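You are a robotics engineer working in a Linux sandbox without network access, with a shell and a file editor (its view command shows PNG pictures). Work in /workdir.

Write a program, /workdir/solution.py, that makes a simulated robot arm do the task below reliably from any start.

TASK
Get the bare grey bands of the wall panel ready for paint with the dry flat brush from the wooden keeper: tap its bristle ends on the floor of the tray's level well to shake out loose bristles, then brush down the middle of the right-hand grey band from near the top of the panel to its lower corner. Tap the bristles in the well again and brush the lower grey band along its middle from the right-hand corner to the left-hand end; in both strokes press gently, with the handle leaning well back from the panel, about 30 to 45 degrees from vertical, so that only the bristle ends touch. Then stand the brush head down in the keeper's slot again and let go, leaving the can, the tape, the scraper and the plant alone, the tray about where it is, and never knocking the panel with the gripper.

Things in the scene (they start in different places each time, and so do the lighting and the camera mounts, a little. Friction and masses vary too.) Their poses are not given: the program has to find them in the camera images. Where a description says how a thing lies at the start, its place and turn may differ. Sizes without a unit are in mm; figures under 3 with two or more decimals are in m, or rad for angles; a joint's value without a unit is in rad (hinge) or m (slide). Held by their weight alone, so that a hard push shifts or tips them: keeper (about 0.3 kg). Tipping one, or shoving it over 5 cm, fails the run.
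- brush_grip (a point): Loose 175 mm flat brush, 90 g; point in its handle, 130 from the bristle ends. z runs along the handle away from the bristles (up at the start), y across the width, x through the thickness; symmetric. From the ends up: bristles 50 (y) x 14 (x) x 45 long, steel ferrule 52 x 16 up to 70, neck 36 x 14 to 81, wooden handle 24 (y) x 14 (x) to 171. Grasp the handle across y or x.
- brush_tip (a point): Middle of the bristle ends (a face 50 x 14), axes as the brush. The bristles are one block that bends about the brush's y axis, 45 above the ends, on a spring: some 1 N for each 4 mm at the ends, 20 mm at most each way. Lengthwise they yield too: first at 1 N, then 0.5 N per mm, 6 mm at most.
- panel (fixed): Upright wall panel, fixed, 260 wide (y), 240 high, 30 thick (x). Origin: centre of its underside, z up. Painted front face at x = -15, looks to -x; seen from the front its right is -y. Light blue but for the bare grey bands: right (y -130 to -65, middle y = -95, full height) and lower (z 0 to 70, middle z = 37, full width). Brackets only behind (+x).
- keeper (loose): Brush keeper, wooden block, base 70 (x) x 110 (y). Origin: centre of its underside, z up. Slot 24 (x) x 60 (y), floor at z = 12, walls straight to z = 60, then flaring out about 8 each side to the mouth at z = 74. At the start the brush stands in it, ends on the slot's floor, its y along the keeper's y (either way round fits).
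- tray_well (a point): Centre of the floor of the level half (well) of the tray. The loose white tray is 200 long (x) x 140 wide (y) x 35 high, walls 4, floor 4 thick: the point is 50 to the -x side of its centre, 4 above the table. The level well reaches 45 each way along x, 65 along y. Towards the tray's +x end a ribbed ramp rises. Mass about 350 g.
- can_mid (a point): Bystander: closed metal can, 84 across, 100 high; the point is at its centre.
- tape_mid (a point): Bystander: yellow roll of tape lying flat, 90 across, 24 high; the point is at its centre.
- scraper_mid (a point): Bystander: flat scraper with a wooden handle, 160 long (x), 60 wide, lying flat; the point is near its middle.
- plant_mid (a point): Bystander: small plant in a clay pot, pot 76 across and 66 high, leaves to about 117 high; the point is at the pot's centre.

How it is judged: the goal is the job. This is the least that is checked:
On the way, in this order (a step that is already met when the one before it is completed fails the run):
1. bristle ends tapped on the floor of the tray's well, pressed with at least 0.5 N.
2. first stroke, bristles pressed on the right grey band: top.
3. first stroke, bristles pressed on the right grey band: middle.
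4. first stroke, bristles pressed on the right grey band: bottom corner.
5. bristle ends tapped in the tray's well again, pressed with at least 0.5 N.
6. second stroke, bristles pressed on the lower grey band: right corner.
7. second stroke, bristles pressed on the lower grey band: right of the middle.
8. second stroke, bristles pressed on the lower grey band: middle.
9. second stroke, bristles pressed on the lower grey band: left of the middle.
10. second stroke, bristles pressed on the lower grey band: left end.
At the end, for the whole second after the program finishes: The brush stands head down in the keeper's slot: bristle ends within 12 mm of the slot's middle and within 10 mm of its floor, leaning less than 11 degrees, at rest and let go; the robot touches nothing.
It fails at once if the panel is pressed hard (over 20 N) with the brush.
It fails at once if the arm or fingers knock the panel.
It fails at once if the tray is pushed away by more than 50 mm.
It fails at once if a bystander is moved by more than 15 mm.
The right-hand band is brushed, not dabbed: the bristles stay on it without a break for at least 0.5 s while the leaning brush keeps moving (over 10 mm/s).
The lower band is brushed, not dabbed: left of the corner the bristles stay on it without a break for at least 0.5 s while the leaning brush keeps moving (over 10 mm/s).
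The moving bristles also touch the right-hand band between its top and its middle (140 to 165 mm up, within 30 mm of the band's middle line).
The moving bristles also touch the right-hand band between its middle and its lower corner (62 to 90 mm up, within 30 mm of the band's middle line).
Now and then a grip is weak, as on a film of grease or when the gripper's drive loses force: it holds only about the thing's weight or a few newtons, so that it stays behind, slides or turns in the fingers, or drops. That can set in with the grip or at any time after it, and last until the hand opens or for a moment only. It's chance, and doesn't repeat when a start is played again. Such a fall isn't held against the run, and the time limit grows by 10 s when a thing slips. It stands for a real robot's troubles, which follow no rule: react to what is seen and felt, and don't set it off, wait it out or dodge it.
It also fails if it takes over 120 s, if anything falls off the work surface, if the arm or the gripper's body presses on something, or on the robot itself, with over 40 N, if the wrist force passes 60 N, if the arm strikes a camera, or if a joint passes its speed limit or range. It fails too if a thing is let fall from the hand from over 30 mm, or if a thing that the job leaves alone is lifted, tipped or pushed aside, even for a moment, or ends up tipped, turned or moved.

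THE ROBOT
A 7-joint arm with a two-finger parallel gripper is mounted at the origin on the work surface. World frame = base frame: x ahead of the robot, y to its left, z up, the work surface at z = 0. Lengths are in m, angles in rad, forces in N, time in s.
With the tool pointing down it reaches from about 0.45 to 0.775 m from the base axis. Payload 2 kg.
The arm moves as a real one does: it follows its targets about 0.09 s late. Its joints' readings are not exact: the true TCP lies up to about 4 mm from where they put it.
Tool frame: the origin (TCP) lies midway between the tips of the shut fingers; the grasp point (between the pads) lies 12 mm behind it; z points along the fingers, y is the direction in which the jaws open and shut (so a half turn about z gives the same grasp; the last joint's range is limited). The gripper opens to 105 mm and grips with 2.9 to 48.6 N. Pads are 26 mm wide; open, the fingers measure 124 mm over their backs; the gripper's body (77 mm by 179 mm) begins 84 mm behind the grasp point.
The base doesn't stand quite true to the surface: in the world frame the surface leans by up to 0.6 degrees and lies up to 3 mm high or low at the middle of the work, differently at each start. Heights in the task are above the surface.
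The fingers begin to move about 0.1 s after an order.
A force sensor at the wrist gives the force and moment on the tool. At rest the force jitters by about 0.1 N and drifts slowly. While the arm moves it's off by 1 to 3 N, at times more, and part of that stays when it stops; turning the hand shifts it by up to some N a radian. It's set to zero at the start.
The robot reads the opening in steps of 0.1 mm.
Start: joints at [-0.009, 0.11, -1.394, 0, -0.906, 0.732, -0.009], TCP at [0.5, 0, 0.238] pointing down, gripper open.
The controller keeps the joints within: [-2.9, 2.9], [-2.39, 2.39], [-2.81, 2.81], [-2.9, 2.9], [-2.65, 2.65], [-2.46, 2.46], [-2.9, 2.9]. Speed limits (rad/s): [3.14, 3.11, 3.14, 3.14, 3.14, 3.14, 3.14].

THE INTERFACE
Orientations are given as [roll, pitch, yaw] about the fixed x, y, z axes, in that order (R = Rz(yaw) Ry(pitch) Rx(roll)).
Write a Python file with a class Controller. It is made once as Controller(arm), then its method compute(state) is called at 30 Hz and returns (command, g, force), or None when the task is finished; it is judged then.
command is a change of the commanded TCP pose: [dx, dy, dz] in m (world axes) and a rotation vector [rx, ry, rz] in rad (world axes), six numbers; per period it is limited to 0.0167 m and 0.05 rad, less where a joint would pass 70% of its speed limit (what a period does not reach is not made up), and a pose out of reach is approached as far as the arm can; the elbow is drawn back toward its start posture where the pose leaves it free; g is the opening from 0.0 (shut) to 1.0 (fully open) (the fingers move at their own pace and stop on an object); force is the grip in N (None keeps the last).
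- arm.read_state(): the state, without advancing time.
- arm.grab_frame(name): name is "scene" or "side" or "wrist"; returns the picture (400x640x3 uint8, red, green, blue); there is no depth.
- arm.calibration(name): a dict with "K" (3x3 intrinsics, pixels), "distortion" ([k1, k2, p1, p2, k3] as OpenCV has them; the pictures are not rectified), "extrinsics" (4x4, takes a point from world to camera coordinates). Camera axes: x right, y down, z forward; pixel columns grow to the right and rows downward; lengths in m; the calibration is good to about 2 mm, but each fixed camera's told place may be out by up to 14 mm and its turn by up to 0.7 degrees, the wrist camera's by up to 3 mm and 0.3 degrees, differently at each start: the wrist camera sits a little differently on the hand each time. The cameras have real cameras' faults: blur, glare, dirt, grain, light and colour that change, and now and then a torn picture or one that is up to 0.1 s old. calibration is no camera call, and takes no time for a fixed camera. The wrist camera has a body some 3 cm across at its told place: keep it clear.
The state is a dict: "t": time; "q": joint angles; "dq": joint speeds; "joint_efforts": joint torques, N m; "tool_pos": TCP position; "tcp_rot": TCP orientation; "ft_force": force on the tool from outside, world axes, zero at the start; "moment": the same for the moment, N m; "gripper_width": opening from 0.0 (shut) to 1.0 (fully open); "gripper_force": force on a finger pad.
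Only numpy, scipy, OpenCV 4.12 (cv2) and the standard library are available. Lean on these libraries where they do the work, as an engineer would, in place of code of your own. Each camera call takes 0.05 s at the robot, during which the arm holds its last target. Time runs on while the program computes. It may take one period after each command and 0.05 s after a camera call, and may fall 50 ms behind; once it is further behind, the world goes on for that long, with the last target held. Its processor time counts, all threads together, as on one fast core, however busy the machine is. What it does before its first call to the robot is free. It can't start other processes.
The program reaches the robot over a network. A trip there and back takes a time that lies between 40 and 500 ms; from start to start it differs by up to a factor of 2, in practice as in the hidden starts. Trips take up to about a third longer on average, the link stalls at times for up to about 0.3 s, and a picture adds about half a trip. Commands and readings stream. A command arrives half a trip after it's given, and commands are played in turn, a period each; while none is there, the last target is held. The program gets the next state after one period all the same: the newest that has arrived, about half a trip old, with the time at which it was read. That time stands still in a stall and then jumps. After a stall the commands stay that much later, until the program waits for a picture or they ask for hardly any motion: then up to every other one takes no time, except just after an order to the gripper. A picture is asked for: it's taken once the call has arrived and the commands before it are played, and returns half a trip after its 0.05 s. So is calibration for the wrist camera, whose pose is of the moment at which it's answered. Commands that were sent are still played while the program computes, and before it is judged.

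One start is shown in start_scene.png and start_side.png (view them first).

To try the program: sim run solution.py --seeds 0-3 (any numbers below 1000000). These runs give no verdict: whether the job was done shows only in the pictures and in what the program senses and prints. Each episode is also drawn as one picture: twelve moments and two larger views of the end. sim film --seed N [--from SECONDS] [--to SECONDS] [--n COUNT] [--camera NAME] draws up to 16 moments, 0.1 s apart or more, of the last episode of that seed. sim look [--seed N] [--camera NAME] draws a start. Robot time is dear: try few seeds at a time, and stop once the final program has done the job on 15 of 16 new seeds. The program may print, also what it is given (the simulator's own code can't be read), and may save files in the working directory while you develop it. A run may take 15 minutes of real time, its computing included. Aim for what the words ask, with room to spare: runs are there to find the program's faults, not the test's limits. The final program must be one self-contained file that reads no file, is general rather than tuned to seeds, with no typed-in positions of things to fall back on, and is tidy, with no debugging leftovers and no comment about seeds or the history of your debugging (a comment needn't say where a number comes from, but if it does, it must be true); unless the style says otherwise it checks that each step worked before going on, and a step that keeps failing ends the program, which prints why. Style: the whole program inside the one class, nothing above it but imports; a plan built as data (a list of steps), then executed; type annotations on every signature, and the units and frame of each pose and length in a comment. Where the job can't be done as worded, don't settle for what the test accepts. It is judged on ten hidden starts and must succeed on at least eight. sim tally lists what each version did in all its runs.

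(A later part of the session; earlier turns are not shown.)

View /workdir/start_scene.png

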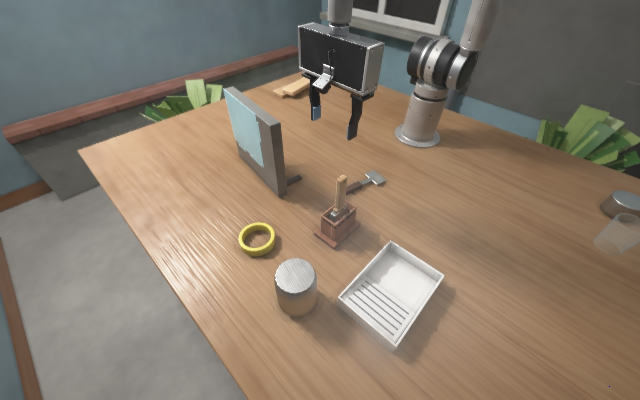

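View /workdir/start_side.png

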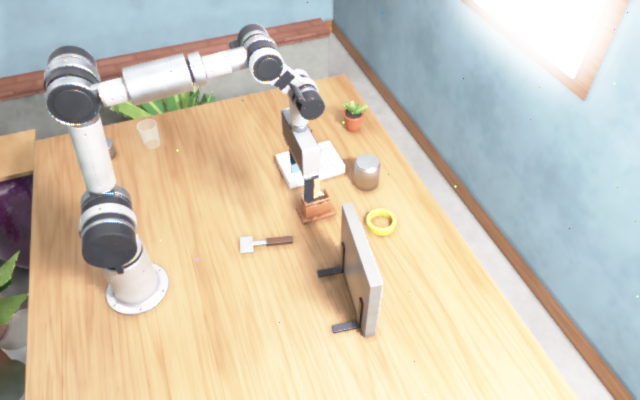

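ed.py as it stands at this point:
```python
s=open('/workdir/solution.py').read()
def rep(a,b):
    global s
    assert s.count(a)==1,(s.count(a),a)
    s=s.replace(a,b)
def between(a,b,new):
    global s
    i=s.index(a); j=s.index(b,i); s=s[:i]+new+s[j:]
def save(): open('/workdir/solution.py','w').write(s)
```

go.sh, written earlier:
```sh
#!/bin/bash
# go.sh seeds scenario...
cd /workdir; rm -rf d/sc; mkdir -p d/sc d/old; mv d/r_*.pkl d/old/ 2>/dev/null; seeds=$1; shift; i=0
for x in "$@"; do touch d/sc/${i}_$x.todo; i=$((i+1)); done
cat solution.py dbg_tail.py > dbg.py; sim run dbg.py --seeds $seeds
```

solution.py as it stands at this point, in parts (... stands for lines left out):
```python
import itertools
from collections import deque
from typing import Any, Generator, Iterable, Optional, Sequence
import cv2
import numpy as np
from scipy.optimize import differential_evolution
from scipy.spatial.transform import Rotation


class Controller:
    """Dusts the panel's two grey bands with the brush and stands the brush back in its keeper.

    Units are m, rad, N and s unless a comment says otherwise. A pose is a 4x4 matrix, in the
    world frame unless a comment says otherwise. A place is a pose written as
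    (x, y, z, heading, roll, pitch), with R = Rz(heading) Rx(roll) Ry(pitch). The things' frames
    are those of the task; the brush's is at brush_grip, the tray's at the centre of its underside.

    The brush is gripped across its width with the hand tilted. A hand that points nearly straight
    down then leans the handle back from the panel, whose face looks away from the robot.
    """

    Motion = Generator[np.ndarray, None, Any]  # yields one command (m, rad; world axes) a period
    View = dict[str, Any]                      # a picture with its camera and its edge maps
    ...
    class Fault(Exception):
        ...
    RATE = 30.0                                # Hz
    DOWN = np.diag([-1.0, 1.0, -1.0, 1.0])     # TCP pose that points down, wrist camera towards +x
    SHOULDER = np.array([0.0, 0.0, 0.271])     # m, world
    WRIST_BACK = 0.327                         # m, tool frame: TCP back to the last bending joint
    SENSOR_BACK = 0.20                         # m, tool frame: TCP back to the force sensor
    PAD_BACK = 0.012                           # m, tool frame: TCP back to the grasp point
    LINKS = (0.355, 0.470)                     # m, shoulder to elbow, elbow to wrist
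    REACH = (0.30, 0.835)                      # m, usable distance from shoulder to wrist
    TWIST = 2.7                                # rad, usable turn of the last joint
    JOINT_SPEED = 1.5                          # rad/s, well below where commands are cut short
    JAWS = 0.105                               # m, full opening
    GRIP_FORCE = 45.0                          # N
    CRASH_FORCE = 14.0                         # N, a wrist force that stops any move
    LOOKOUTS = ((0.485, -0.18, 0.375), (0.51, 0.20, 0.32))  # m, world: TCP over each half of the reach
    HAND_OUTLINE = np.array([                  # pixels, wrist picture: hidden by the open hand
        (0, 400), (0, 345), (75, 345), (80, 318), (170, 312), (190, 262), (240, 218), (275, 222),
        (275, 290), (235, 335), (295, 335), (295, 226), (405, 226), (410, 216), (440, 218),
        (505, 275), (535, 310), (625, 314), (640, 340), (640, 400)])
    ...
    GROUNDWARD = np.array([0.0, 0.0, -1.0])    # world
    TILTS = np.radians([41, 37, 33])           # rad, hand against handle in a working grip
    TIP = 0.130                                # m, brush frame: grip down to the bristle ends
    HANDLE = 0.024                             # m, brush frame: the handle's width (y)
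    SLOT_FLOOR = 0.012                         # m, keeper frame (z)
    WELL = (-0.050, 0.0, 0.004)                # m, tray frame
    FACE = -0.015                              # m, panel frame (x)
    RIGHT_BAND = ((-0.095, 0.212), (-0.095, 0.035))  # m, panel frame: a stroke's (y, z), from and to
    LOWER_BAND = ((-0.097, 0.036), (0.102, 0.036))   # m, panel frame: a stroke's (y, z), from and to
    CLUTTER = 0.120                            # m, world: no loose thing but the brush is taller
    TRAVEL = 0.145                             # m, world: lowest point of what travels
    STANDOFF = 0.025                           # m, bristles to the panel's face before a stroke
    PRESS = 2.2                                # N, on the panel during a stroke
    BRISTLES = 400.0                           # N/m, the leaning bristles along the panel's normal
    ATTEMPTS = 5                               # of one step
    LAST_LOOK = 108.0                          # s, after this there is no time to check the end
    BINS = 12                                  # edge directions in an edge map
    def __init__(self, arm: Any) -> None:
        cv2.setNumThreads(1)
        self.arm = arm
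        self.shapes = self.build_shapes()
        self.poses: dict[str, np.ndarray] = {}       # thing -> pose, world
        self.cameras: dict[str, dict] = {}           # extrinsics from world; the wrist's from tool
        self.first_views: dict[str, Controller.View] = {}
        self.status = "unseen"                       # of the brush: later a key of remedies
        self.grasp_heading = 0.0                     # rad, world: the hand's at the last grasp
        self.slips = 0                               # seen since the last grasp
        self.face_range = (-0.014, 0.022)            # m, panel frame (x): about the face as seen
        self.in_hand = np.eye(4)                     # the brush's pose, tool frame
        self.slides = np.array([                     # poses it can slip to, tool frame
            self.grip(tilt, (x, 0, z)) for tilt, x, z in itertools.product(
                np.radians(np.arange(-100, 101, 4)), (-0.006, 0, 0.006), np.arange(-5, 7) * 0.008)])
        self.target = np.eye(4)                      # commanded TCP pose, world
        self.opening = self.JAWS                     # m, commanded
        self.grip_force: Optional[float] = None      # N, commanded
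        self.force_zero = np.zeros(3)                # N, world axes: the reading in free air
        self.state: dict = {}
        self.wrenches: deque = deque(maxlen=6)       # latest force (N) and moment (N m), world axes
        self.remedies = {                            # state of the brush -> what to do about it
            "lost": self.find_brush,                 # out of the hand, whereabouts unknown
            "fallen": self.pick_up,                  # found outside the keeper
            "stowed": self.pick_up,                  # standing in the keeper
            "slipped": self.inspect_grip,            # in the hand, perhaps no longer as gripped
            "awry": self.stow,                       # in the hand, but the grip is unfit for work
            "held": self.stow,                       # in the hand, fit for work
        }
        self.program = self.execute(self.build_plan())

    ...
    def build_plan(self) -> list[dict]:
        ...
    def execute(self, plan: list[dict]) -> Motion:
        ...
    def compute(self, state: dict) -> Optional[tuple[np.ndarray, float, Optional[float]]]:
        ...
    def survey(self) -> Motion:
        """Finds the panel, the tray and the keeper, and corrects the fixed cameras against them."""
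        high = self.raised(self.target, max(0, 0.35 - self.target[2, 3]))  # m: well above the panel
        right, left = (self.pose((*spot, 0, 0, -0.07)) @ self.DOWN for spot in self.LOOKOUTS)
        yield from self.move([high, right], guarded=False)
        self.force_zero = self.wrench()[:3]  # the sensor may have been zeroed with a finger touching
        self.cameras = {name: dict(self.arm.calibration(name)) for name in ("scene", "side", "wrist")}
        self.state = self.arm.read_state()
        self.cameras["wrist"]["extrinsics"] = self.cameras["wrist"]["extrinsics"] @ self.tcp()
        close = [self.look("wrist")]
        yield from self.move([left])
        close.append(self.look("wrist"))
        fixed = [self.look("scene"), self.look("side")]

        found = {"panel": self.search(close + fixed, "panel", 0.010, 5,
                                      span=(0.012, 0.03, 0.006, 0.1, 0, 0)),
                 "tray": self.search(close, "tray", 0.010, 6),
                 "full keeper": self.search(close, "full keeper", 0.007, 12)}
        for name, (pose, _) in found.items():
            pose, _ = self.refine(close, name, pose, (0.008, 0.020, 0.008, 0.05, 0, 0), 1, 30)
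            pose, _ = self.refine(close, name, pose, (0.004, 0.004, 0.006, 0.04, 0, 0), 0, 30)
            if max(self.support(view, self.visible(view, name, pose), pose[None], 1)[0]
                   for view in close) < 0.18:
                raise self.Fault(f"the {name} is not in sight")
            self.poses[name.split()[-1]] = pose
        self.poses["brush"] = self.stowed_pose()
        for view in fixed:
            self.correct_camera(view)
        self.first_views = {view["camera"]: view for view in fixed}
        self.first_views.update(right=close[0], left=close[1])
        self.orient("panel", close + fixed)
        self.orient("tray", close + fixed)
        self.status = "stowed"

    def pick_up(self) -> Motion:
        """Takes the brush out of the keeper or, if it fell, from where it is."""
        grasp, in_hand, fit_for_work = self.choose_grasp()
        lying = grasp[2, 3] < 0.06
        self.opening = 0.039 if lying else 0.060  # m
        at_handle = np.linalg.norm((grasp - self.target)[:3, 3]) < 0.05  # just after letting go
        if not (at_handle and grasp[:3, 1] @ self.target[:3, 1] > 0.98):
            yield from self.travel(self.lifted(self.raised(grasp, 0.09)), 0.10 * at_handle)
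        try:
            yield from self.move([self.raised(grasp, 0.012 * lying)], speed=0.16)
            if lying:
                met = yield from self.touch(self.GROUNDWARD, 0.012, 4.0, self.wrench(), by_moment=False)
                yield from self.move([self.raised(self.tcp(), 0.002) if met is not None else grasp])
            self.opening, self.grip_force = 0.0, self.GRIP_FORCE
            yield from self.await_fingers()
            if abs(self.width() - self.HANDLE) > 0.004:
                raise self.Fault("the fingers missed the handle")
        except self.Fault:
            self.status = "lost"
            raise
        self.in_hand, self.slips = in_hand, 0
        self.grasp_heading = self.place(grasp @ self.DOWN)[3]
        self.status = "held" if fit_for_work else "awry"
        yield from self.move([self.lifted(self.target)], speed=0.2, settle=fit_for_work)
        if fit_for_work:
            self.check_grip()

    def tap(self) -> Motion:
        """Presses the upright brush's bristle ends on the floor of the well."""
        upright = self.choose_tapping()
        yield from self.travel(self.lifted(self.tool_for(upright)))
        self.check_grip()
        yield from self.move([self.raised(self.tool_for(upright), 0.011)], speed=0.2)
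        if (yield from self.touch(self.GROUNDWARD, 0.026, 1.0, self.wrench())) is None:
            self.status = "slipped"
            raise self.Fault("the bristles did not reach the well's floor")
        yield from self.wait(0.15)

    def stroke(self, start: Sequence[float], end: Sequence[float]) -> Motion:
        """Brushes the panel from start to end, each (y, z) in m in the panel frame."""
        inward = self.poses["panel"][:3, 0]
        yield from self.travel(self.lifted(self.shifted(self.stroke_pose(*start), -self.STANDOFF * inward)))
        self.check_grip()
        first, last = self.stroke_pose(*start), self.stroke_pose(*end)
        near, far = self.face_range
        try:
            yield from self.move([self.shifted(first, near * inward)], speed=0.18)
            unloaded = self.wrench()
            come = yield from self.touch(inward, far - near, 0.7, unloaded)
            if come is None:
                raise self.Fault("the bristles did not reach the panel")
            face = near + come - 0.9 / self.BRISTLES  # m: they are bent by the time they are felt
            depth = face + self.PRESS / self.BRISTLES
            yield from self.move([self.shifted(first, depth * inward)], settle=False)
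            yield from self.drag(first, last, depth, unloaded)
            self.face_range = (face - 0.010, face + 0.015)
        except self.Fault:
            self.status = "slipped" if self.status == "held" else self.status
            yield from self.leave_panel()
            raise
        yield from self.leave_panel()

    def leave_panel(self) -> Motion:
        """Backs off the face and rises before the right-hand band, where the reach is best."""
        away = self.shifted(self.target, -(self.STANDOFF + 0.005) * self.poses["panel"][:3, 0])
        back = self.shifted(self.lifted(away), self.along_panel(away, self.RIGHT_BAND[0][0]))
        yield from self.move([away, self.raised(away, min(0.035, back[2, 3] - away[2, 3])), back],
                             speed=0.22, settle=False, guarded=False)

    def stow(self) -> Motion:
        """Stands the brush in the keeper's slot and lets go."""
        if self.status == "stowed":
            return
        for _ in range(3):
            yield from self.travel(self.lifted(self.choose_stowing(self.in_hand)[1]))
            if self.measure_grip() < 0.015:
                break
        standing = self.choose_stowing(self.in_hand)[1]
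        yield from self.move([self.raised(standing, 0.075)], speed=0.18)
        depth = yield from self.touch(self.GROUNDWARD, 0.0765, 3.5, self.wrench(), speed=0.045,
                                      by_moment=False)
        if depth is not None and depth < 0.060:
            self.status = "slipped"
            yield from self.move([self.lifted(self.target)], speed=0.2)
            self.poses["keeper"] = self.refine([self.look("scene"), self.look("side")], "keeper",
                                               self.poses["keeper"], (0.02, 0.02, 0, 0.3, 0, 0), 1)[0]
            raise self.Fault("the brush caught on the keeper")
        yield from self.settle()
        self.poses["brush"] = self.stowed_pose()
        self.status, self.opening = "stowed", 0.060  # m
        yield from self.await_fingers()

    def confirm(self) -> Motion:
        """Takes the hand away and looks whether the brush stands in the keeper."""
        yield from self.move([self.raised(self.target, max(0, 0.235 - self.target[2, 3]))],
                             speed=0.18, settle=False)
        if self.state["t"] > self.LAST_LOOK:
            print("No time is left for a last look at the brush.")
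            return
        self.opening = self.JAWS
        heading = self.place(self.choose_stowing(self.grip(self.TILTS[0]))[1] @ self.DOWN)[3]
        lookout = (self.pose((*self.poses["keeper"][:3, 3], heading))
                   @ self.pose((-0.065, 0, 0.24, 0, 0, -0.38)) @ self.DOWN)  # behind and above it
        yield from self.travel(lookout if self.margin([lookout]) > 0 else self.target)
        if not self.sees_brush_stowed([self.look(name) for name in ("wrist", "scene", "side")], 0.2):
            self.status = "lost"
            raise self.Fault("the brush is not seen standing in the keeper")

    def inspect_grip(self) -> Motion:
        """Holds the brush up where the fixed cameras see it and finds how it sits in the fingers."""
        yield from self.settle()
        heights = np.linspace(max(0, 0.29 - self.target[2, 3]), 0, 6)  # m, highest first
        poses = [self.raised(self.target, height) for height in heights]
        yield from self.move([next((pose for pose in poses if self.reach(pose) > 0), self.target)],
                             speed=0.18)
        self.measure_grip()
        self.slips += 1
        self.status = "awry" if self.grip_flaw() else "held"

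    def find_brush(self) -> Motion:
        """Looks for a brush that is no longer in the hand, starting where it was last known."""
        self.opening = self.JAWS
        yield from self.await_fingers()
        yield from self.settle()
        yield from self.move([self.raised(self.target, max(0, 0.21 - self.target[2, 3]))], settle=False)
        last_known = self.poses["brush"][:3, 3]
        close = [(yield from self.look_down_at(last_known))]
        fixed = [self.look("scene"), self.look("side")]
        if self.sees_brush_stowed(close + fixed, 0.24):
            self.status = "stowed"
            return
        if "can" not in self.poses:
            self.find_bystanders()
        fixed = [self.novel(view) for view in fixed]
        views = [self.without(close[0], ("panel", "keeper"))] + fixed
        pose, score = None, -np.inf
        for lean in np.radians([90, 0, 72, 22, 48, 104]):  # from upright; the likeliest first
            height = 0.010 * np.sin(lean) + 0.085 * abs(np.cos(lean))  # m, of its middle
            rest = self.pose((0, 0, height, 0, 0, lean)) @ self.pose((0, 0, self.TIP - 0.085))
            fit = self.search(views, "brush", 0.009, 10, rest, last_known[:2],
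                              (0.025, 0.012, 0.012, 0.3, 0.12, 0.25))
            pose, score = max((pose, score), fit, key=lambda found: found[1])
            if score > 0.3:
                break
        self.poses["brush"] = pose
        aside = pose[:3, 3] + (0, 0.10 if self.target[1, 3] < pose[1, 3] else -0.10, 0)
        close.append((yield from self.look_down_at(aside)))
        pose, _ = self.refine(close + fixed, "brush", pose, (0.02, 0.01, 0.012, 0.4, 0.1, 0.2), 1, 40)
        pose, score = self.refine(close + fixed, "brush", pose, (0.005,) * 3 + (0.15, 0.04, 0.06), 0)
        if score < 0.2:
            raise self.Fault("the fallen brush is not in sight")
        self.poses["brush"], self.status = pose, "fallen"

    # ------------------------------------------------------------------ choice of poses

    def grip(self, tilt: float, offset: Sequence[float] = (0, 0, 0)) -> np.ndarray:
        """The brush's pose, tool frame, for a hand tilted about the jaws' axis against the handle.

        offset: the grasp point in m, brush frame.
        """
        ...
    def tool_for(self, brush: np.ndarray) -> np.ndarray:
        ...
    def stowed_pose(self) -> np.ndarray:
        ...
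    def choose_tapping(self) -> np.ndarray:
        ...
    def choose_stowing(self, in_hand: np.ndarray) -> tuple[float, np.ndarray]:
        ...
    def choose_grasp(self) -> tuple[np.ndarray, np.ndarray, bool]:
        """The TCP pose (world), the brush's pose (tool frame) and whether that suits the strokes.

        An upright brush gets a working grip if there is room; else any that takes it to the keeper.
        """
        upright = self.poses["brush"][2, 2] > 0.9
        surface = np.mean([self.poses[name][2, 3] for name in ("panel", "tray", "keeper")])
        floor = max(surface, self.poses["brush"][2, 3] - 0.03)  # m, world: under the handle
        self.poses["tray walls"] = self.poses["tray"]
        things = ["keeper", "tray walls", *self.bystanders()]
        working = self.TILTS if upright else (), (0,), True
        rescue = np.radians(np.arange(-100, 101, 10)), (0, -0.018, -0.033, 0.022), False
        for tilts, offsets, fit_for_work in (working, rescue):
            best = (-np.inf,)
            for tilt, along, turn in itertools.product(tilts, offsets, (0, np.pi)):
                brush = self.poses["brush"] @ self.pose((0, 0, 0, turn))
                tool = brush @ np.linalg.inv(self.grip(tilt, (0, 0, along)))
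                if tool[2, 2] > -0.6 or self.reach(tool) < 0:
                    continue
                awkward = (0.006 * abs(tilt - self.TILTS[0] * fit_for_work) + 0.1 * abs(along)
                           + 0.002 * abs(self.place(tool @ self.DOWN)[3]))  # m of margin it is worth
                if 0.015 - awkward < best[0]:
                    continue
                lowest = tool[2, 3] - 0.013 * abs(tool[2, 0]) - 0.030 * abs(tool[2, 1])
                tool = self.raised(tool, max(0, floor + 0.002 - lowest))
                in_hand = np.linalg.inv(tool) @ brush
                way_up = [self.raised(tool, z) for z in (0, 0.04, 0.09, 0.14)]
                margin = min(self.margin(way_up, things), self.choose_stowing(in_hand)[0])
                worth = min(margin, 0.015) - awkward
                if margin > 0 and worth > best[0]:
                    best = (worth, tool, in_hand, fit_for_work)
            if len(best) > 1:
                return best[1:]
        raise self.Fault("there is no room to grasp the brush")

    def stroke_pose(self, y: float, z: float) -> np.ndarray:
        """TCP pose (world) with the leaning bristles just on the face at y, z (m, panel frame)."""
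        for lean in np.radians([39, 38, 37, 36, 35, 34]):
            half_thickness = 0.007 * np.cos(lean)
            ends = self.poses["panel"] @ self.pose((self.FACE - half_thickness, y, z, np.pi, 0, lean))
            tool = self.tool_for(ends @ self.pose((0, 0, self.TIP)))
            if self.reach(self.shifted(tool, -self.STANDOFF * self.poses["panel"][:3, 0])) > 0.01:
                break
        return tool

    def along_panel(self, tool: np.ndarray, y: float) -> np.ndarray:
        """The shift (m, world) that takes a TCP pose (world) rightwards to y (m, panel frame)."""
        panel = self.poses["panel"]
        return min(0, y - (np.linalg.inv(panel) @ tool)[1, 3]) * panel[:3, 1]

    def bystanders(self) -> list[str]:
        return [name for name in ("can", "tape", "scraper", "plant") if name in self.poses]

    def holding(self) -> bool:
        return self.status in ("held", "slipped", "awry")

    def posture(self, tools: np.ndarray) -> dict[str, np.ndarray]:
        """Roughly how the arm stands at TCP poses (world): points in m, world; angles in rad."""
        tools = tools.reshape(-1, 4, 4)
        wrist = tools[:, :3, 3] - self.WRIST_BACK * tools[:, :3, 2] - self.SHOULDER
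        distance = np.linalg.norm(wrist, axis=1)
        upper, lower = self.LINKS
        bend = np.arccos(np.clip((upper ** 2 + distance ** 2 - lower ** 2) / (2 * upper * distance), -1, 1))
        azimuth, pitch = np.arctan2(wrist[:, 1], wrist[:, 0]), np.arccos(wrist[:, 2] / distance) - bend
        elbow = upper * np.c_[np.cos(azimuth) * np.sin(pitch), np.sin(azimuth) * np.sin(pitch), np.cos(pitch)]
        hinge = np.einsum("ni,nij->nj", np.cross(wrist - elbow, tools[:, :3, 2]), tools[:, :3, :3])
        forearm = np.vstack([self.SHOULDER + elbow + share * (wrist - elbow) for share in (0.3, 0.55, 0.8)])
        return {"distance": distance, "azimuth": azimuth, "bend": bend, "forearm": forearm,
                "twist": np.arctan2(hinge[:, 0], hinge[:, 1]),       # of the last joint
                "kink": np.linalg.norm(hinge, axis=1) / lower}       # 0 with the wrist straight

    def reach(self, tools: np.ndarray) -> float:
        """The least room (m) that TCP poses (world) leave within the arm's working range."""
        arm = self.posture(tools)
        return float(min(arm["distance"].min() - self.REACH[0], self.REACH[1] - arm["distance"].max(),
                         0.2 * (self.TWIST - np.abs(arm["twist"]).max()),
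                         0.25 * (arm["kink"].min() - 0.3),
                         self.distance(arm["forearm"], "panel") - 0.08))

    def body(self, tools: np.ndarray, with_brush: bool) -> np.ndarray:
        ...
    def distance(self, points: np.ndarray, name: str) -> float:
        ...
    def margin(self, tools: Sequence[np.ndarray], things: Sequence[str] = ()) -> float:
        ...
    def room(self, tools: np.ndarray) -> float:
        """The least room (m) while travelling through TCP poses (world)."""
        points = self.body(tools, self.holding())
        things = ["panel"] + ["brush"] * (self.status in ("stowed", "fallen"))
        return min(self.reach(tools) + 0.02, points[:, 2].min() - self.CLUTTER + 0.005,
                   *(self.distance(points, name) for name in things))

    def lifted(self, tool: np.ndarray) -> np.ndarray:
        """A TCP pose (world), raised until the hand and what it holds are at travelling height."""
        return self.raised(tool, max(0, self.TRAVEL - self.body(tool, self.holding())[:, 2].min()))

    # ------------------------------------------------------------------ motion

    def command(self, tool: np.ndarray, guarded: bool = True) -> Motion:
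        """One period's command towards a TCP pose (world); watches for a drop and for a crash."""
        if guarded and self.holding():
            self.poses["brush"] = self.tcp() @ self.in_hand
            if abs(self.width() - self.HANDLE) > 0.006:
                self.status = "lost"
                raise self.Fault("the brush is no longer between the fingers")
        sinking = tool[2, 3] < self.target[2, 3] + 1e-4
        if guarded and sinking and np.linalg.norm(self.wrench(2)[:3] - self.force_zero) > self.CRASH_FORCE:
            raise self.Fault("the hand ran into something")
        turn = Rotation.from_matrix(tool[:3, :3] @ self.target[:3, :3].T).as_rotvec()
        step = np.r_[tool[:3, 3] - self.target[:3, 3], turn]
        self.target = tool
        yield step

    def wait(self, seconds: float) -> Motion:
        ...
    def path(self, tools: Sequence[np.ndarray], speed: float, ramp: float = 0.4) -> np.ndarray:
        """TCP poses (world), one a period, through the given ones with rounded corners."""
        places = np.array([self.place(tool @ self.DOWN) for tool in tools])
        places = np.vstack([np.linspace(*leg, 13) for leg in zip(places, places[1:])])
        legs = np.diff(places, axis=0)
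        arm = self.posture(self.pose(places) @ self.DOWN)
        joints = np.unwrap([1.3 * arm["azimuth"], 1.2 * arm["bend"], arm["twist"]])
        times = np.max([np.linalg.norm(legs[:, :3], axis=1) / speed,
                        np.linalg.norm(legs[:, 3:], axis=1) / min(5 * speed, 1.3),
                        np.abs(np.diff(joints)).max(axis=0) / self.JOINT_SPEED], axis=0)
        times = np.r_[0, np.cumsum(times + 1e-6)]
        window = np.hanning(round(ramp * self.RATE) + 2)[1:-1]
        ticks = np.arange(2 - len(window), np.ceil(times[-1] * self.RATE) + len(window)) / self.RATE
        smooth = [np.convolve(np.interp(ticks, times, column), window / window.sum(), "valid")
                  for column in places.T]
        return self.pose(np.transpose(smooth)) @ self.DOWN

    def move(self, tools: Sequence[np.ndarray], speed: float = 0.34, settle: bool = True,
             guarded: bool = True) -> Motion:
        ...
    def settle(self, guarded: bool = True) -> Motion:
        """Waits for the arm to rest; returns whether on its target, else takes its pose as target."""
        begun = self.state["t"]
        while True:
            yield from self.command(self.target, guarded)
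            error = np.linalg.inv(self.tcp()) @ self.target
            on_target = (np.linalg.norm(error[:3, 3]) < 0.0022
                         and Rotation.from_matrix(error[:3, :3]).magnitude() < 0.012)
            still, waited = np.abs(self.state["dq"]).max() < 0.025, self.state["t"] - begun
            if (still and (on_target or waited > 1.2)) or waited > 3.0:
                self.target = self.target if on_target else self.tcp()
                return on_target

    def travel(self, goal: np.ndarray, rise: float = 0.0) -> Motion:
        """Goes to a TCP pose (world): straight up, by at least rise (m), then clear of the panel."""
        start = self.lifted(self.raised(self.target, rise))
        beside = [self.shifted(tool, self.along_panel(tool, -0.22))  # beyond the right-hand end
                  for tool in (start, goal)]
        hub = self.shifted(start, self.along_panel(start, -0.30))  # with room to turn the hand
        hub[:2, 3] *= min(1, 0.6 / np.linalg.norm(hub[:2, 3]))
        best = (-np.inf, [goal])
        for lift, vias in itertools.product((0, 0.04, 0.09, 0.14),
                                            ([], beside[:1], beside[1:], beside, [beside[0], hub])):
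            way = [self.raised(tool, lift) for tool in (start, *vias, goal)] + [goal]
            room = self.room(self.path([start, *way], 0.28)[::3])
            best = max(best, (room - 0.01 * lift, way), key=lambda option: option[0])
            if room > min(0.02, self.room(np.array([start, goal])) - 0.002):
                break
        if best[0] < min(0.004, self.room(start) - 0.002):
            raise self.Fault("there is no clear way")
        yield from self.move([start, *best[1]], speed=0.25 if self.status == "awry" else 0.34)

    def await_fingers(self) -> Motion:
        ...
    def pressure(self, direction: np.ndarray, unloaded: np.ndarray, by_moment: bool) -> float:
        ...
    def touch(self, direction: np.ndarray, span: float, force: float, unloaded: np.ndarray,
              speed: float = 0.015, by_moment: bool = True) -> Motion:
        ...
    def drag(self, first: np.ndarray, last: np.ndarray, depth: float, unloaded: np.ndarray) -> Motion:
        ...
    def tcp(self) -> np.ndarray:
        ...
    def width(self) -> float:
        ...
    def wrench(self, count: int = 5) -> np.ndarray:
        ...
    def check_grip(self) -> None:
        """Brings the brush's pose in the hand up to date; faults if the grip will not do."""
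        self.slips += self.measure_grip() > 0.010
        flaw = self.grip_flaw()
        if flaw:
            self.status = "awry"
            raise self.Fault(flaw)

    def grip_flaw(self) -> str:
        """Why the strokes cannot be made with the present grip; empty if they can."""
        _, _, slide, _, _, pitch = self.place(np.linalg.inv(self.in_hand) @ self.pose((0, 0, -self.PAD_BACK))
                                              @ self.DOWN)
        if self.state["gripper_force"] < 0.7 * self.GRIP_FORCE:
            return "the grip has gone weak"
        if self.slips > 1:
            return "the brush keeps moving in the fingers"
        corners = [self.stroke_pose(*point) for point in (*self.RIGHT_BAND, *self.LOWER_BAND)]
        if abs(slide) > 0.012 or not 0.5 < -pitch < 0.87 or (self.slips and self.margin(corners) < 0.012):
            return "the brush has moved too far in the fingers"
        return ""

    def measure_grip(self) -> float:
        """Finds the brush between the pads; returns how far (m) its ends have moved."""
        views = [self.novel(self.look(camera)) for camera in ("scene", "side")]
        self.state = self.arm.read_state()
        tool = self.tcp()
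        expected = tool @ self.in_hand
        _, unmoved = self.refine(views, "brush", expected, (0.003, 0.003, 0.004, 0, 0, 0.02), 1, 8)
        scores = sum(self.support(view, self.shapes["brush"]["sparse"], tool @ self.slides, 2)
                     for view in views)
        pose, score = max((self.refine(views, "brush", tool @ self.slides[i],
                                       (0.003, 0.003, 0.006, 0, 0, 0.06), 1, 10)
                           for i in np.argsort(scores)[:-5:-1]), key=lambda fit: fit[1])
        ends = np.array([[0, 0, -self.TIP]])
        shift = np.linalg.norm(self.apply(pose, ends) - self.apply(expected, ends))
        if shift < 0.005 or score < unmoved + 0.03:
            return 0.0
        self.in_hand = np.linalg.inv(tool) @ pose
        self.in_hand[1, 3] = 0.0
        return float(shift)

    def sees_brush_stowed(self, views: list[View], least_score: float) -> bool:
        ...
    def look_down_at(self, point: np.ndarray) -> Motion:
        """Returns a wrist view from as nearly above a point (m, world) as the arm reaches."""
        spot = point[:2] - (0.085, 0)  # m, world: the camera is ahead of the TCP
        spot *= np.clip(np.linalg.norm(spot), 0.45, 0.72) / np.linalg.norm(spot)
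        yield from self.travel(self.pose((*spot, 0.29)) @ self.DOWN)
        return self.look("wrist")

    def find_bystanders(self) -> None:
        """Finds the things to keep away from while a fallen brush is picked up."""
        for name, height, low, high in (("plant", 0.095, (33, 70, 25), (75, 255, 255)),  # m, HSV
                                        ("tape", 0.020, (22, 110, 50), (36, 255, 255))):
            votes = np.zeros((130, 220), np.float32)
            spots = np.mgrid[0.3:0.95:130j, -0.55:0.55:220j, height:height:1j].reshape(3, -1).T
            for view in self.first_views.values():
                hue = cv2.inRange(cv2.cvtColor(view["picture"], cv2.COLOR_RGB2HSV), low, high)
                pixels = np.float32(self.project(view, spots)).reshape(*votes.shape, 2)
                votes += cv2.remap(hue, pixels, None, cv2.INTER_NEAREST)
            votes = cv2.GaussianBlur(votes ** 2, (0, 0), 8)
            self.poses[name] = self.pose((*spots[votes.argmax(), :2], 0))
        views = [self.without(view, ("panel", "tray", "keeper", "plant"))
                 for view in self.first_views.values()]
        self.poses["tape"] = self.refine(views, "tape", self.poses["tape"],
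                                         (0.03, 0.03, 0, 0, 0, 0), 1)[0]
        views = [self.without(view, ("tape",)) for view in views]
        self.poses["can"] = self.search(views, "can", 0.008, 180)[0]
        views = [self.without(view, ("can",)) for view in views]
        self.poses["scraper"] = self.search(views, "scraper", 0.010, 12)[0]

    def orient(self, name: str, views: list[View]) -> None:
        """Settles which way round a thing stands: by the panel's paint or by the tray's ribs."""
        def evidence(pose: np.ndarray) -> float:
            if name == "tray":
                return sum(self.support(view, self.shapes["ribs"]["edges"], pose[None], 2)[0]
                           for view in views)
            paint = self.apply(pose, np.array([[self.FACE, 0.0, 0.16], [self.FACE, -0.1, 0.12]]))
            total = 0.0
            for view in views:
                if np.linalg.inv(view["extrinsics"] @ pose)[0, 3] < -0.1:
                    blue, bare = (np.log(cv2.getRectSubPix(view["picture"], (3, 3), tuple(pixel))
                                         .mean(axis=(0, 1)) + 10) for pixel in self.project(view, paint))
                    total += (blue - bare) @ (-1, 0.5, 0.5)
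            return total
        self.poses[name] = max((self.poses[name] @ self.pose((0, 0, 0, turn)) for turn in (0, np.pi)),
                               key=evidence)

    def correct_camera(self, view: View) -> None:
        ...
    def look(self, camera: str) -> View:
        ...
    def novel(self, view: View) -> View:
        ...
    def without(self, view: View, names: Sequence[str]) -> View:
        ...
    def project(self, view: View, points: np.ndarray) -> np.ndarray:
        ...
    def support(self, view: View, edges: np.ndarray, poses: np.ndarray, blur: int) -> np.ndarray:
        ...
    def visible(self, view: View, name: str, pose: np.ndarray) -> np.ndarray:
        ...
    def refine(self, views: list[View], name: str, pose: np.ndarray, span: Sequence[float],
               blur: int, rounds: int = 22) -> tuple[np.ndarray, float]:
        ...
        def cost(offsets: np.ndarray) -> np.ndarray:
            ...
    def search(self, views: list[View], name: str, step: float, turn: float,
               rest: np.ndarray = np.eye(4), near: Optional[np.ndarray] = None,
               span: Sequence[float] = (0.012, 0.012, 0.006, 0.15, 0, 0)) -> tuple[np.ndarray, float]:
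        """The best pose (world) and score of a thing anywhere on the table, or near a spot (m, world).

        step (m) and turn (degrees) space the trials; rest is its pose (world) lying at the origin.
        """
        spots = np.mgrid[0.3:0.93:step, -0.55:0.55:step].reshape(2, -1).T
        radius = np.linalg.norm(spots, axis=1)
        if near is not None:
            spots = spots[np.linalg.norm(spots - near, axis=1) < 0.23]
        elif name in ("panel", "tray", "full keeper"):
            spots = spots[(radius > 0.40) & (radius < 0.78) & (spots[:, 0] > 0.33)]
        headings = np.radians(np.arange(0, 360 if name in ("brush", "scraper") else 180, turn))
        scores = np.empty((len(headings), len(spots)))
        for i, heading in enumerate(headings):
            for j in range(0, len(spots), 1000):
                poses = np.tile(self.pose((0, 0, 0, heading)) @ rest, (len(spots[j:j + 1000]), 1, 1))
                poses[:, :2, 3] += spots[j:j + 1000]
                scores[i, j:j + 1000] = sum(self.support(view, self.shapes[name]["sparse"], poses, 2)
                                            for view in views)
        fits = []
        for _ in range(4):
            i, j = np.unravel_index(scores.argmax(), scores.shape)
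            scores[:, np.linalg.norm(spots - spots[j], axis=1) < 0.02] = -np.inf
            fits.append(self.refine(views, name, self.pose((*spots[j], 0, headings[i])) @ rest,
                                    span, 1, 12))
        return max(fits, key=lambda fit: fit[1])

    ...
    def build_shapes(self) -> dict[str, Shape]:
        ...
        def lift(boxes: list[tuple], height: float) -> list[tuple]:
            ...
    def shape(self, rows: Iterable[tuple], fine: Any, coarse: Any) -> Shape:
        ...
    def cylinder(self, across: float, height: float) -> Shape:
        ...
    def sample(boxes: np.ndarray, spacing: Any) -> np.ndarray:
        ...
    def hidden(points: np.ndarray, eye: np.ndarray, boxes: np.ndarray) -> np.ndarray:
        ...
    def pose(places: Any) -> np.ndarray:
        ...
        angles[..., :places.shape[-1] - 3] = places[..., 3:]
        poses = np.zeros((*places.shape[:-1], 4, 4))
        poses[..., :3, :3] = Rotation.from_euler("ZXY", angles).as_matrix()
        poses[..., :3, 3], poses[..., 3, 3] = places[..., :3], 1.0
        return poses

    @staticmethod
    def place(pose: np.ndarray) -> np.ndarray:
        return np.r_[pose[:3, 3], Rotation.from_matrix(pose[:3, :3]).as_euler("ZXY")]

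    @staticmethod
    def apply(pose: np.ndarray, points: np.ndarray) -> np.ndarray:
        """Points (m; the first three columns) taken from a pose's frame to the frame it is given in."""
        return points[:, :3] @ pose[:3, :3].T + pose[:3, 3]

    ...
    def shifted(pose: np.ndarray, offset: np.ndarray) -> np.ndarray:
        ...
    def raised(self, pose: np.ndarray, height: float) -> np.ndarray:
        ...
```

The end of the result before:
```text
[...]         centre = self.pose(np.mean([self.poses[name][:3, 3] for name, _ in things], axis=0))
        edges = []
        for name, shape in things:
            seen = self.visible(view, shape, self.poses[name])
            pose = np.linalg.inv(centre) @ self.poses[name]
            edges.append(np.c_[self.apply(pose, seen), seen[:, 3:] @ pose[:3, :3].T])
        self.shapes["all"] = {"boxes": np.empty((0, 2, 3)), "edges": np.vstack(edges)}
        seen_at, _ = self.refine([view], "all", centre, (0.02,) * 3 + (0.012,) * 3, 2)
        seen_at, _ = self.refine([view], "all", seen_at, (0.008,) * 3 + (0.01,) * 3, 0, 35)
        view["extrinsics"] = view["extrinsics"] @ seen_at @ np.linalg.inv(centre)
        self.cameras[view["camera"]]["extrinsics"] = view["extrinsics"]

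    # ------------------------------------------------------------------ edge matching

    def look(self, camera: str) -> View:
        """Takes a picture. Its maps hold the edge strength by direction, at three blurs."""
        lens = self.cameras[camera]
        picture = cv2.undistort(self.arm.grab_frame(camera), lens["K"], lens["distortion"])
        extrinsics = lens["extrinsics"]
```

```bash
cd /workdir; python3 - <<'E'
from ed import *
rep('''in the
    world frame unless a comment says otherwise. A place''','''in the
    world frame unless a comment says otherwise; the variable "tool" is a pose of the TCP.
    A place''')
rep('''A place is a pose written as
    (x, y, z, heading, roll, pitch), with R = Rz(heading) Rx(roll) Ry(pitch). The things' frames
    are those of the task; the brush's is at brush_grip, the tray's at the centre of its underside.
''','''A place is a pose written as (x, y, z, heading, roll, pitch): R = Rz(heading) Rx(roll) Ry(pitch).
    A span gives the half-widths of a search, as a place in the thing's own frame. The things' frames
    are those of the task; the brush's is at brush_grip, the tray's at the centre of its underside.
''')
rep('''        lying = grasp[2, 3] < 0.06
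''','''        lying = grasp[2, 3] < 0.06  # m, world
''')
rep("< 0.05  # just after letting go","< 0.05  # m: just after letting go")
rep('''            yield from self.travel(self.lifted(self.raised(grasp, 0.09)), 0.10 * at_handle)
        try:
            yield from self.move([self.raised(grasp, 0.012 * lying)], speed=0.16)
            if lying:
                met = yield from self.touch(self.GROUNDWARD, 0.012, 4.0, self.wrench(), by_moment=False)
''','''            over = 0.09  # m, world: up from the grasp to over the handle's end
            yield from self.travel(self.lifted(self.raised(grasp, over)), over * at_handle)
        try:
            felt = 0.012 * lying  # m, world: the last of the way down, where the table may be met
            yield from self.move([self.raised(grasp, felt)], speed=0.16)
            if lying:
                met = yield from self.touch(self.GROUNDWARD, felt, 4.0, self.wrench(), by_moment=False)
''')
rep("self.HANDLE) > 0.004:","self.HANDLE) > 0.004:  # m")
rep("self.HANDLE) > 0.006:","self.HANDLE) > 0.006:  # m")
between("        yield from self.move([self.raised(self.tool_for(upright), 0.011)]","    def stroke(",'''        above, below = 0.011, 0.015  # m, world: the floor is felt for this far about its seen height
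        yield from self.move([self.raised(self.tool_for(upright), above)], speed=0.2)
        unloaded = self.wrench()
        yield from self.touch(self.GROUNDWARD, above + below, 1.0, unloaded)
        yield from self.wait(0.2)
        if self.pressure(self.GROUNDWARD, unloaded, True) < 0.8:  # N
            self.status = "slipped"
            raise self.Fault("the bristles did not press on the well's floor")

''')
rep('''        yield from self.travel(self.lifted(self.shifted(self.stroke_pose(*start), -self.STANDOFF * inward)))
''','''        before = self.shifted(self.stroke_pose(*start), -self.STANDOFF * inward)
        yield from self.travel(self.lifted(before))
''')
rep("(face - 0.010, face + 0.015)","(face - 0.010, face + 0.015)  # m, panel frame (x)")
rep('''        yield from self.move([away, self.raised(away, min(0.035, back[2, 3] - away[2, 3])), back],
                             speed=0.22, settle=False, guarded=False)''','''        higher = self.raised(away, min(0.035, back[2, 3] - away[2, 3]))  # m, world
        yield from self.move([away, higher, back], speed=0.22, settle=False, guarded=False)''')
rep("self.measure_grip() < 0.015:","self.measure_grip() < 0.015:  # m")
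rep('''        yield from self.move([self.raised(standing, 0.075)], speed=0.18)
        depth = yield from self.touch(self.GROUNDWARD, 0.0765, 3.5, self.wrench(), speed=0.045,
                                      by_moment=False)
        if depth is not None and depth < 0.060:''','''        above = 0.075  # m, world: from the slot's floor to over its mouth
        yield from self.move([self.raised(standing, above)], speed=0.18)
        come = yield from self.touch(self.GROUNDWARD, above + 0.0015, 3.5, self.wrench(), speed=0.045,
                                     by_moment=False)
        if come is not None and come < above - 0.015:''')
rep('''        yield from self.move([self.raised(self.target, max(0, 0.235 - self.target[2, 3]))],
                             speed=0.18, settle=False)''','''        yield from self.move([self.at_least(0.235)], speed=0.18, settle=False)  # m, world''')
rep("self.raised(self.target, max(0, 0.35 - self.target[2, 3]))  # m: well above the panel","self.at_least(0.35)  # m, world: well above the panel")
rep("@ self.DOWN)  # behind and above it","@ self.DOWN)  # m: behind and above it")
rep("# m, highest first","# m, world: highest first")
rep('''        self.opening = self.JAWS
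        yield from self.await_fingers()
        yield from self.settle()
        yield from self.move([self.raised(self.target, max(0, 0.21 - self.target[2, 3]))], settle=False)
''','''        self.opening = max(self.width(), self.HANDLE) + 0.015  # m: just clear of the handle
        yield from self.await_fingers()
        yield from self.settle()
        yield from self.move([self.at_least(0.21)], settle=False)  # m, world: over a standing brush
        self.opening = self.JAWS
''')
rep("self.sees_brush_stowed(close + fixed, 0.24):","self.sees_brush_stowed(close + fixed, 0.3):")
rep('''        fixed = [self.novel(view) for view in fixed]
        views = [self.without(close[0], ("panel", "keeper"))] + fixed
        pose, score = None, -np.inf
''','''        changed = [self.novel(view) for view in fixed]
        pose, score = self.search_fallen([self.without(close[0], ("panel", "keeper")), *changed], last_known)
        if score < 0.27 and self.sees_brush_stowed(close + fixed, 0.22):
            self.status = "stowed"
            return
        self.poses["brush"] = pose
        aside = pose[:3, 3] + (0, 0.10 if self.target[1, 3] < pose[1, 3] else -0.10, 0)  # m, world
        views = [*close, (yield from self.look_down_at(aside)), *changed]
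        pose, _ = self.refine(views, "brush", pose, (0.02, 0.01, 0.012, 0.4, 0.1, 0.2), 1, 40)
        pose, score = self.refine(views, "brush", pose, (0.005, 0.005, 0.005, 0.15, 0.04, 0.06), 0)
        if score < 0.2:
            raise self.Fault("the fallen brush is not in sight")
        self.poses["brush"], self.status = pose, "fallen"
@@''')
between("@@","    # ------------------------------------------------------------------ choice","\n")
rep('''    def find_bystanders(''','''    def search_fallen(self, views: list[View], near: np.ndarray) -> tuple[np.ndarray, float]:
        """The best pose (world) and score of a brush lying, standing or leaning near a point (world)."""
        half = 0.085  # m, brush frame: from the bristle ends to its middle
        best = (np.eye(4), -np.inf)
        for lean in np.radians([90, 0, 72, 22, 48, 104]):  # from upright; the likeliest first
            height = 0.010 * np.sin(lean) + half * abs(np.cos(lean))  # m, world: of its middle
            rest = self.pose((0, 0, height, 0, 0, lean)) @ self.pose((0, 0, self.TIP - half))
            fit = self.search(views, "brush", 0.009, 10, rest, near[:2],
                              (0.025, 0.012, 0.012, 0.3, 0.12, 0.25))
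            best = max(best, fit, key=lambda found: found[1])
            if best[1] > 0.3:
                break
        return best

    def find_bystanders(''')
rep('''    def lifted(self''','''    def at_least(self, height: float) -> np.ndarray:
        """The commanded TCP pose (world), raised to a height (m, world) if it is below it."""
        return self.raised(self.target, max(0, height - self.target[2, 3]))

    def lifted(self''')
rep('''        _, _, slide, _, _, pitch = self.place(np.linalg.inv(self.in_hand) @ self.pose((0, 0, -self.PAD_BACK))
                                              @ self.DOWN)
''','''        pads = np.linalg.inv(self.in_hand) @ self.pose((0, 0, -self.PAD_BACK))  # brush frame
        slide, tilt = pads[2, 3], -self.place(pads @ self.DOWN)[5]              # m, rad
''')
rep('''        if abs(slide) > 0.012 or not 0.5 < -pitch < 0.87 or (self.slips and self.margin(corners) < 0.012):''','''        cramped = self.slips and self.margin(corners) < 0.012  # m
        if cramped or abs(slide) > 0.012 or not 0.5 < tilt < 0.87:''')
rep("self.measure_grip() > 0.010\n","self.measure_grip() > 0.010  # m\n")
rep("if shift < 0.005 or score < unmoved + 0.03:","if shift < 0.005 or score < unmoved + 0.03:  # m: within what the cameras can tell")
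rep("        self.in_hand[1, 3] = 0.0\n","        self.in_hand[1, 3] = 0.0  # m, tool frame: the jaws keep it centred\n")
rep('''        working = self.TILTS if upright else (), (0,), True
''','''        # Tilts (rad), places along the handle (m, brush frame) and whether they suit the strokes.
        working = self.TILTS if upright else (), (0,), True
''')
rep("- 0.030 * abs(tool[2, 1])\n","- 0.030 * abs(tool[2, 1])  # m: fingertips\n")
rep("for z in (0, 0.04, 0.09, 0.14)]\n","for z in (0, 0.04, 0.09, 0.14)]  # m, world\n")
rep("            half_thickness = 0.007 * np.cos(lean)\n","            half_thickness = 0.007 * np.cos(lean)  # m, panel frame (x): of the bristles\n")
rep("-0.22))  # beyond the right-hand end","-0.22))  # m, panel frame: past its end")
rep("-0.30))  # with room to turn the hand","-0.30))  # m, panel frame: room to turn")
rep("np.linalg.norm(hub[:2, 3]))\n","np.linalg.norm(hub[:2, 3]))     # m, world: well within reach\n")
rep("itertools.product((0, 0.04, 0.09, 0.14),\n","itertools.product((0, 0.04, 0.09, 0.14),  # m, world\n")
rep("self.path([start, *way], 0.28)[::3]","self.path([start, *way], 0.25)[::3]")
rep('''@ self.DOWN)
        return self.look("wrist")''','''@ self.DOWN)  # m, world: above the panel
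        return self.look("wrist")''')
rep("np.linalg.norm(error[:3, 3]) < 0.0022\n","np.linalg.norm(error[:3, 3]) < 0.0022  # m\n")
rep(".magnitude() < 0.012)",".magnitude() < 0.012)  # rad")
rep('''        """Settles which way round a thing stands: by the panel's paint or by the tray's ribs."""
''','''        """Settles which way round a thing stands: by the panel's paint or by the tray's ribs."""
        samples = np.array([[self.FACE, 0.0, 0.16], [self.FACE, -0.1, 0.12]])  # m, panel frame: blue, bare

''')
rep("paint = self.apply(pose, np.array([[self.FACE, 0.0, 0.16], [self.FACE, -0.1, 0.12]]))","paint = self.apply(pose, samples)")
rep("[0, 3] < -0.1:","[0, 3] < -0.1:  # m, panel frame: in front")
rep(".reshape(2, -1).T\n        radius",".reshape(2, -1).T  # m, world: the table\n        radius")
rep('''        elif name in ("panel", "tray", "full keeper"):
''','''        elif name in ("panel", "tray", "full keeper"):  # what is worked on must be within reach
''')
rep('''        bend = np.arccos(np.clip((upper ** 2 + distance ** 2 - lower ** 2) / (2 * upper * distance), -1, 1))
''','''        cosine = (upper ** 2 + distance ** 2 - lower ** 2) / (2 * upper * distance)
        bend = np.arccos(np.clip(cosine, -1, 1))
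''')
rep('''        elbow = upper * np.c_[np.cos(azimuth) * np.sin(pitch), np.sin(azimuth) * np.sin(pitch), np.cos(pitch)]
''','''        elbow = Rotation.from_euler("ZY", np.c_[azimuth, pitch]).apply((0, 0, upper))
''')
rep('''        """The least room (m) that TCP poses (world) leave within the arm's working range."""''','''        """The least room (m; angles scaled to m) that TCP poses (world) leave the arm."""''')
rep('''    def bystanders(self) -> list[str]:
''','''    def bystanders(self) -> list[str]:
        """Those that have been found; they are only looked for after a fall."""
''')
rep('''with rounded corners."""''','''at speed (m/s), corners rounded."""''')
rep('''    def place(pose: np.ndarray) -> np.ndarray:
''','''    def place(pose: np.ndarray) -> np.ndarray:
        """The place (m, rad) of a pose, in the same frame."""
''')
save()
E
awk 'length>108{print FILENAME": "FNR": "length}' solution.py; wc -l solution.py; python3 -m pyflakes solution.py 2>&1 | head -3; OMP_NUM_THREADS=1 python3 mock.py n; ./go.sh 44 | grep -v -e drawn -e 'grasp True' -e 'grip same';  ./go.sh 46-47 travel2_1.3_drop drag2_2.0_drop | grep -v -e drawn -e 'grasp True' -e 'grip same' -e done:
```

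```text
solution.py: 319: 109
1002 solution.py
('ok', 60)
seed 44: ran (64.32 s, 4.64 s of it while the program computed)
  peaks (forces smoothed over 0.04 s; joint_speed as a share of its limit): {'wrist_N': 17.74, 'joint_speed': 0.51}
  printed:
          4.8 {'panel': array([ 0.461, -0.171,  0.003,  2.955]), 'tray': array([ 0.51 ,  0.246, -0.001,  0.069]), 'keeper': array([ 0.645, -0.013,  0.   ,  1.168])} [0.37, 0.5, 0.38, 0.39, 0.42]
      4.8 s  done: survey the table
     14.9 s  done: take the brush
          21.8 touch 16.1
     22.0 s  done: tap in the well
          28.3 touch 14.5
          32.3 drag F [2.144 2.301 2.523] depth 3.8 2.7 lean [39.0, 39.0] reach 0.137
     33.3 s  done: brush the right-hand band
          39.5 touch 16.9
     39.7 s  done: tap in the well again
          46.1 touch 11.7
          50.3 drag F [1.944 2.185 2.422] depth 3.2 3.7 lean [39.0, 39.0] reach 0.157
     52.0 s  done: brush the lower band
          58.6 touch None
     59.3 s  done: put the brush back
          61.6 stowed True [0.36, 0.27, 0.41] [ 0.1 -0.2 10.6] [ 0.2 -1.1 -0.3]
     61.6 s  done: see that it stands
    /workdir/d/r_1799220436479.pkl qmax [0.9  0.55 2.08 0.73 0.96 1.04 1.75] hand-panel mm 24 weak 0
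1 run
seed 46: ran (21.23 s, 2.2 s of it while the program computed)
  peaks (forces smoothed over 0.04 s; joint_speed as a share of its limit): {'wrist_N': 2.58, 'joint_speed': 0.49}
  printed:
    SCENARIO ['drag2', '2.0', 'drop']
          4.2 {'panel': array([ 0.637, -0.331,  0.003,  2.99 ]), 'tray': array([0.632, 0.331, 0.002, 0.319]), 'keeper': array([ 0.521,  0.176, -0.002,  1.283])} [0.3, 0.5, 0.36, 0.46, 0.43]
          19.6 touch 17.0
     19.8 s  brush the right-hand band: there is no clear way
     19.8 s  brush the right-hand band: there is no clear way
     19.8 s  brush the right-hand band: there is no clear way
     19.8 s  brush the right-hand band: there is no clear way
     19.8 s  brush the right-hand band: there is no clear way
    Giving up: 'brush the right-hand band' failed 5 times.
    /workdir/d/r_1799220489230.pkl qmax [0.77 0.22 1.83 0.79 0.95 0.94 1.78] hand-panel mm 201 weak 0
seed 47: ran (52.56 s, 6.52 s of it while the program computed)
  peaks (forces smoothed over 0.04 s; joint_speed as a share of its limit): {'wrist_N': 24.46, 'joint_speed': 0.51}
  printed:
    SCENARIO ['travel2', '1.3', 'drop']
          4.8 {'panel': array([ 0.575, -0.235, -0.001,  3.072]), 'tray': array([ 0.503,  0.039, -0.003, -0.328]), 'keeper': array([ 0.606,  0.182, -0.009,  2.124])} [0.43, 0.49, 0.34, 0.48, 0.4]
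          14.3 INJECT drop
          15.5 grip moved [0.18, 0.23, 0.21, 0.22, 0.22] [-6.6 -3.4 27.1] -4.3
     15.5 s  tap in the well: the grip has gone weak
     15.5 s  tap in the well: the brush is no longer between the fingers
          15.5 find
          18.5 stowed False [0.26, 0.37, 0.22] [-4.1  0.6 10.5] [ 2.5 -2.  -8.7]
          23.0 found fallen [ 0.367 -0.038  0.019] axis [ 0.184 -0.978  0.096] x [ 0.158 -0.067 -0.985] [0.34, 0.19, 0.16, 0.3, 0.38, 0.34]
          23.0 grasp False [ 0.367 -0.029  0.011 -1.371  0.143  0.776] [ 0.007  0.    -0.009 -0.     0.    -0.698]
          27.8 touch 4.5
     28.1 s  tap in the well: the hand ran into something
          28.1 find
          31.9 stowed False [0.26, 0.37, 0.19] [-4.  -0.3  8.1] [-3.3 -1.  -9. ]
          34.7 found fallen [ 0.367 -0.035  0.019] axis [ 0.191 -0.979  0.067] x [-0.02  -0.073 -0.997] [0.34, 0.18, 0.3, 0.2, 0.36, 0.33]
          34.7 grasp False [ 0.365 -0.027  0.011 -1.38  -0.034  0.805] [ 0.008 -0.    -0.009 -0.     0.    -0.698]
          38.8 touch -0.6
     39.2 s  tap in the well: the hand ran into something
          39.2 find
          43.1 stowed False [0.26, 0.37, 0.2] [-4.9 -1.8  8.7] [-0.1 -2.3 -9.1]
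          46.3 found fallen [ 0.371 -0.033  0.016] axis [ 0.128 -0.987  0.094] x [ 0.159 -0.073 -0.985] [0.35, 0.19, 0.18, 0.31, 0.36, 0.33]
          46.3 grasp False [ 0.371 -0.025  0.011 -1.427  0.148  0.778] [ 0.004  0.    -0.009 -0.     0.    -0.698]
          50.7 touch 4.6
     51.0 s  tap in the well: the hand ran into something
    Giving up: 'tap in the well' failed 5 times.
    /workdir/d/r_1799220551229.pkl qmax [0.73 0.55 1.93 0.72 1.09 0.96 1.9 ] hand-panel mm 61 weak 0
2 run
```

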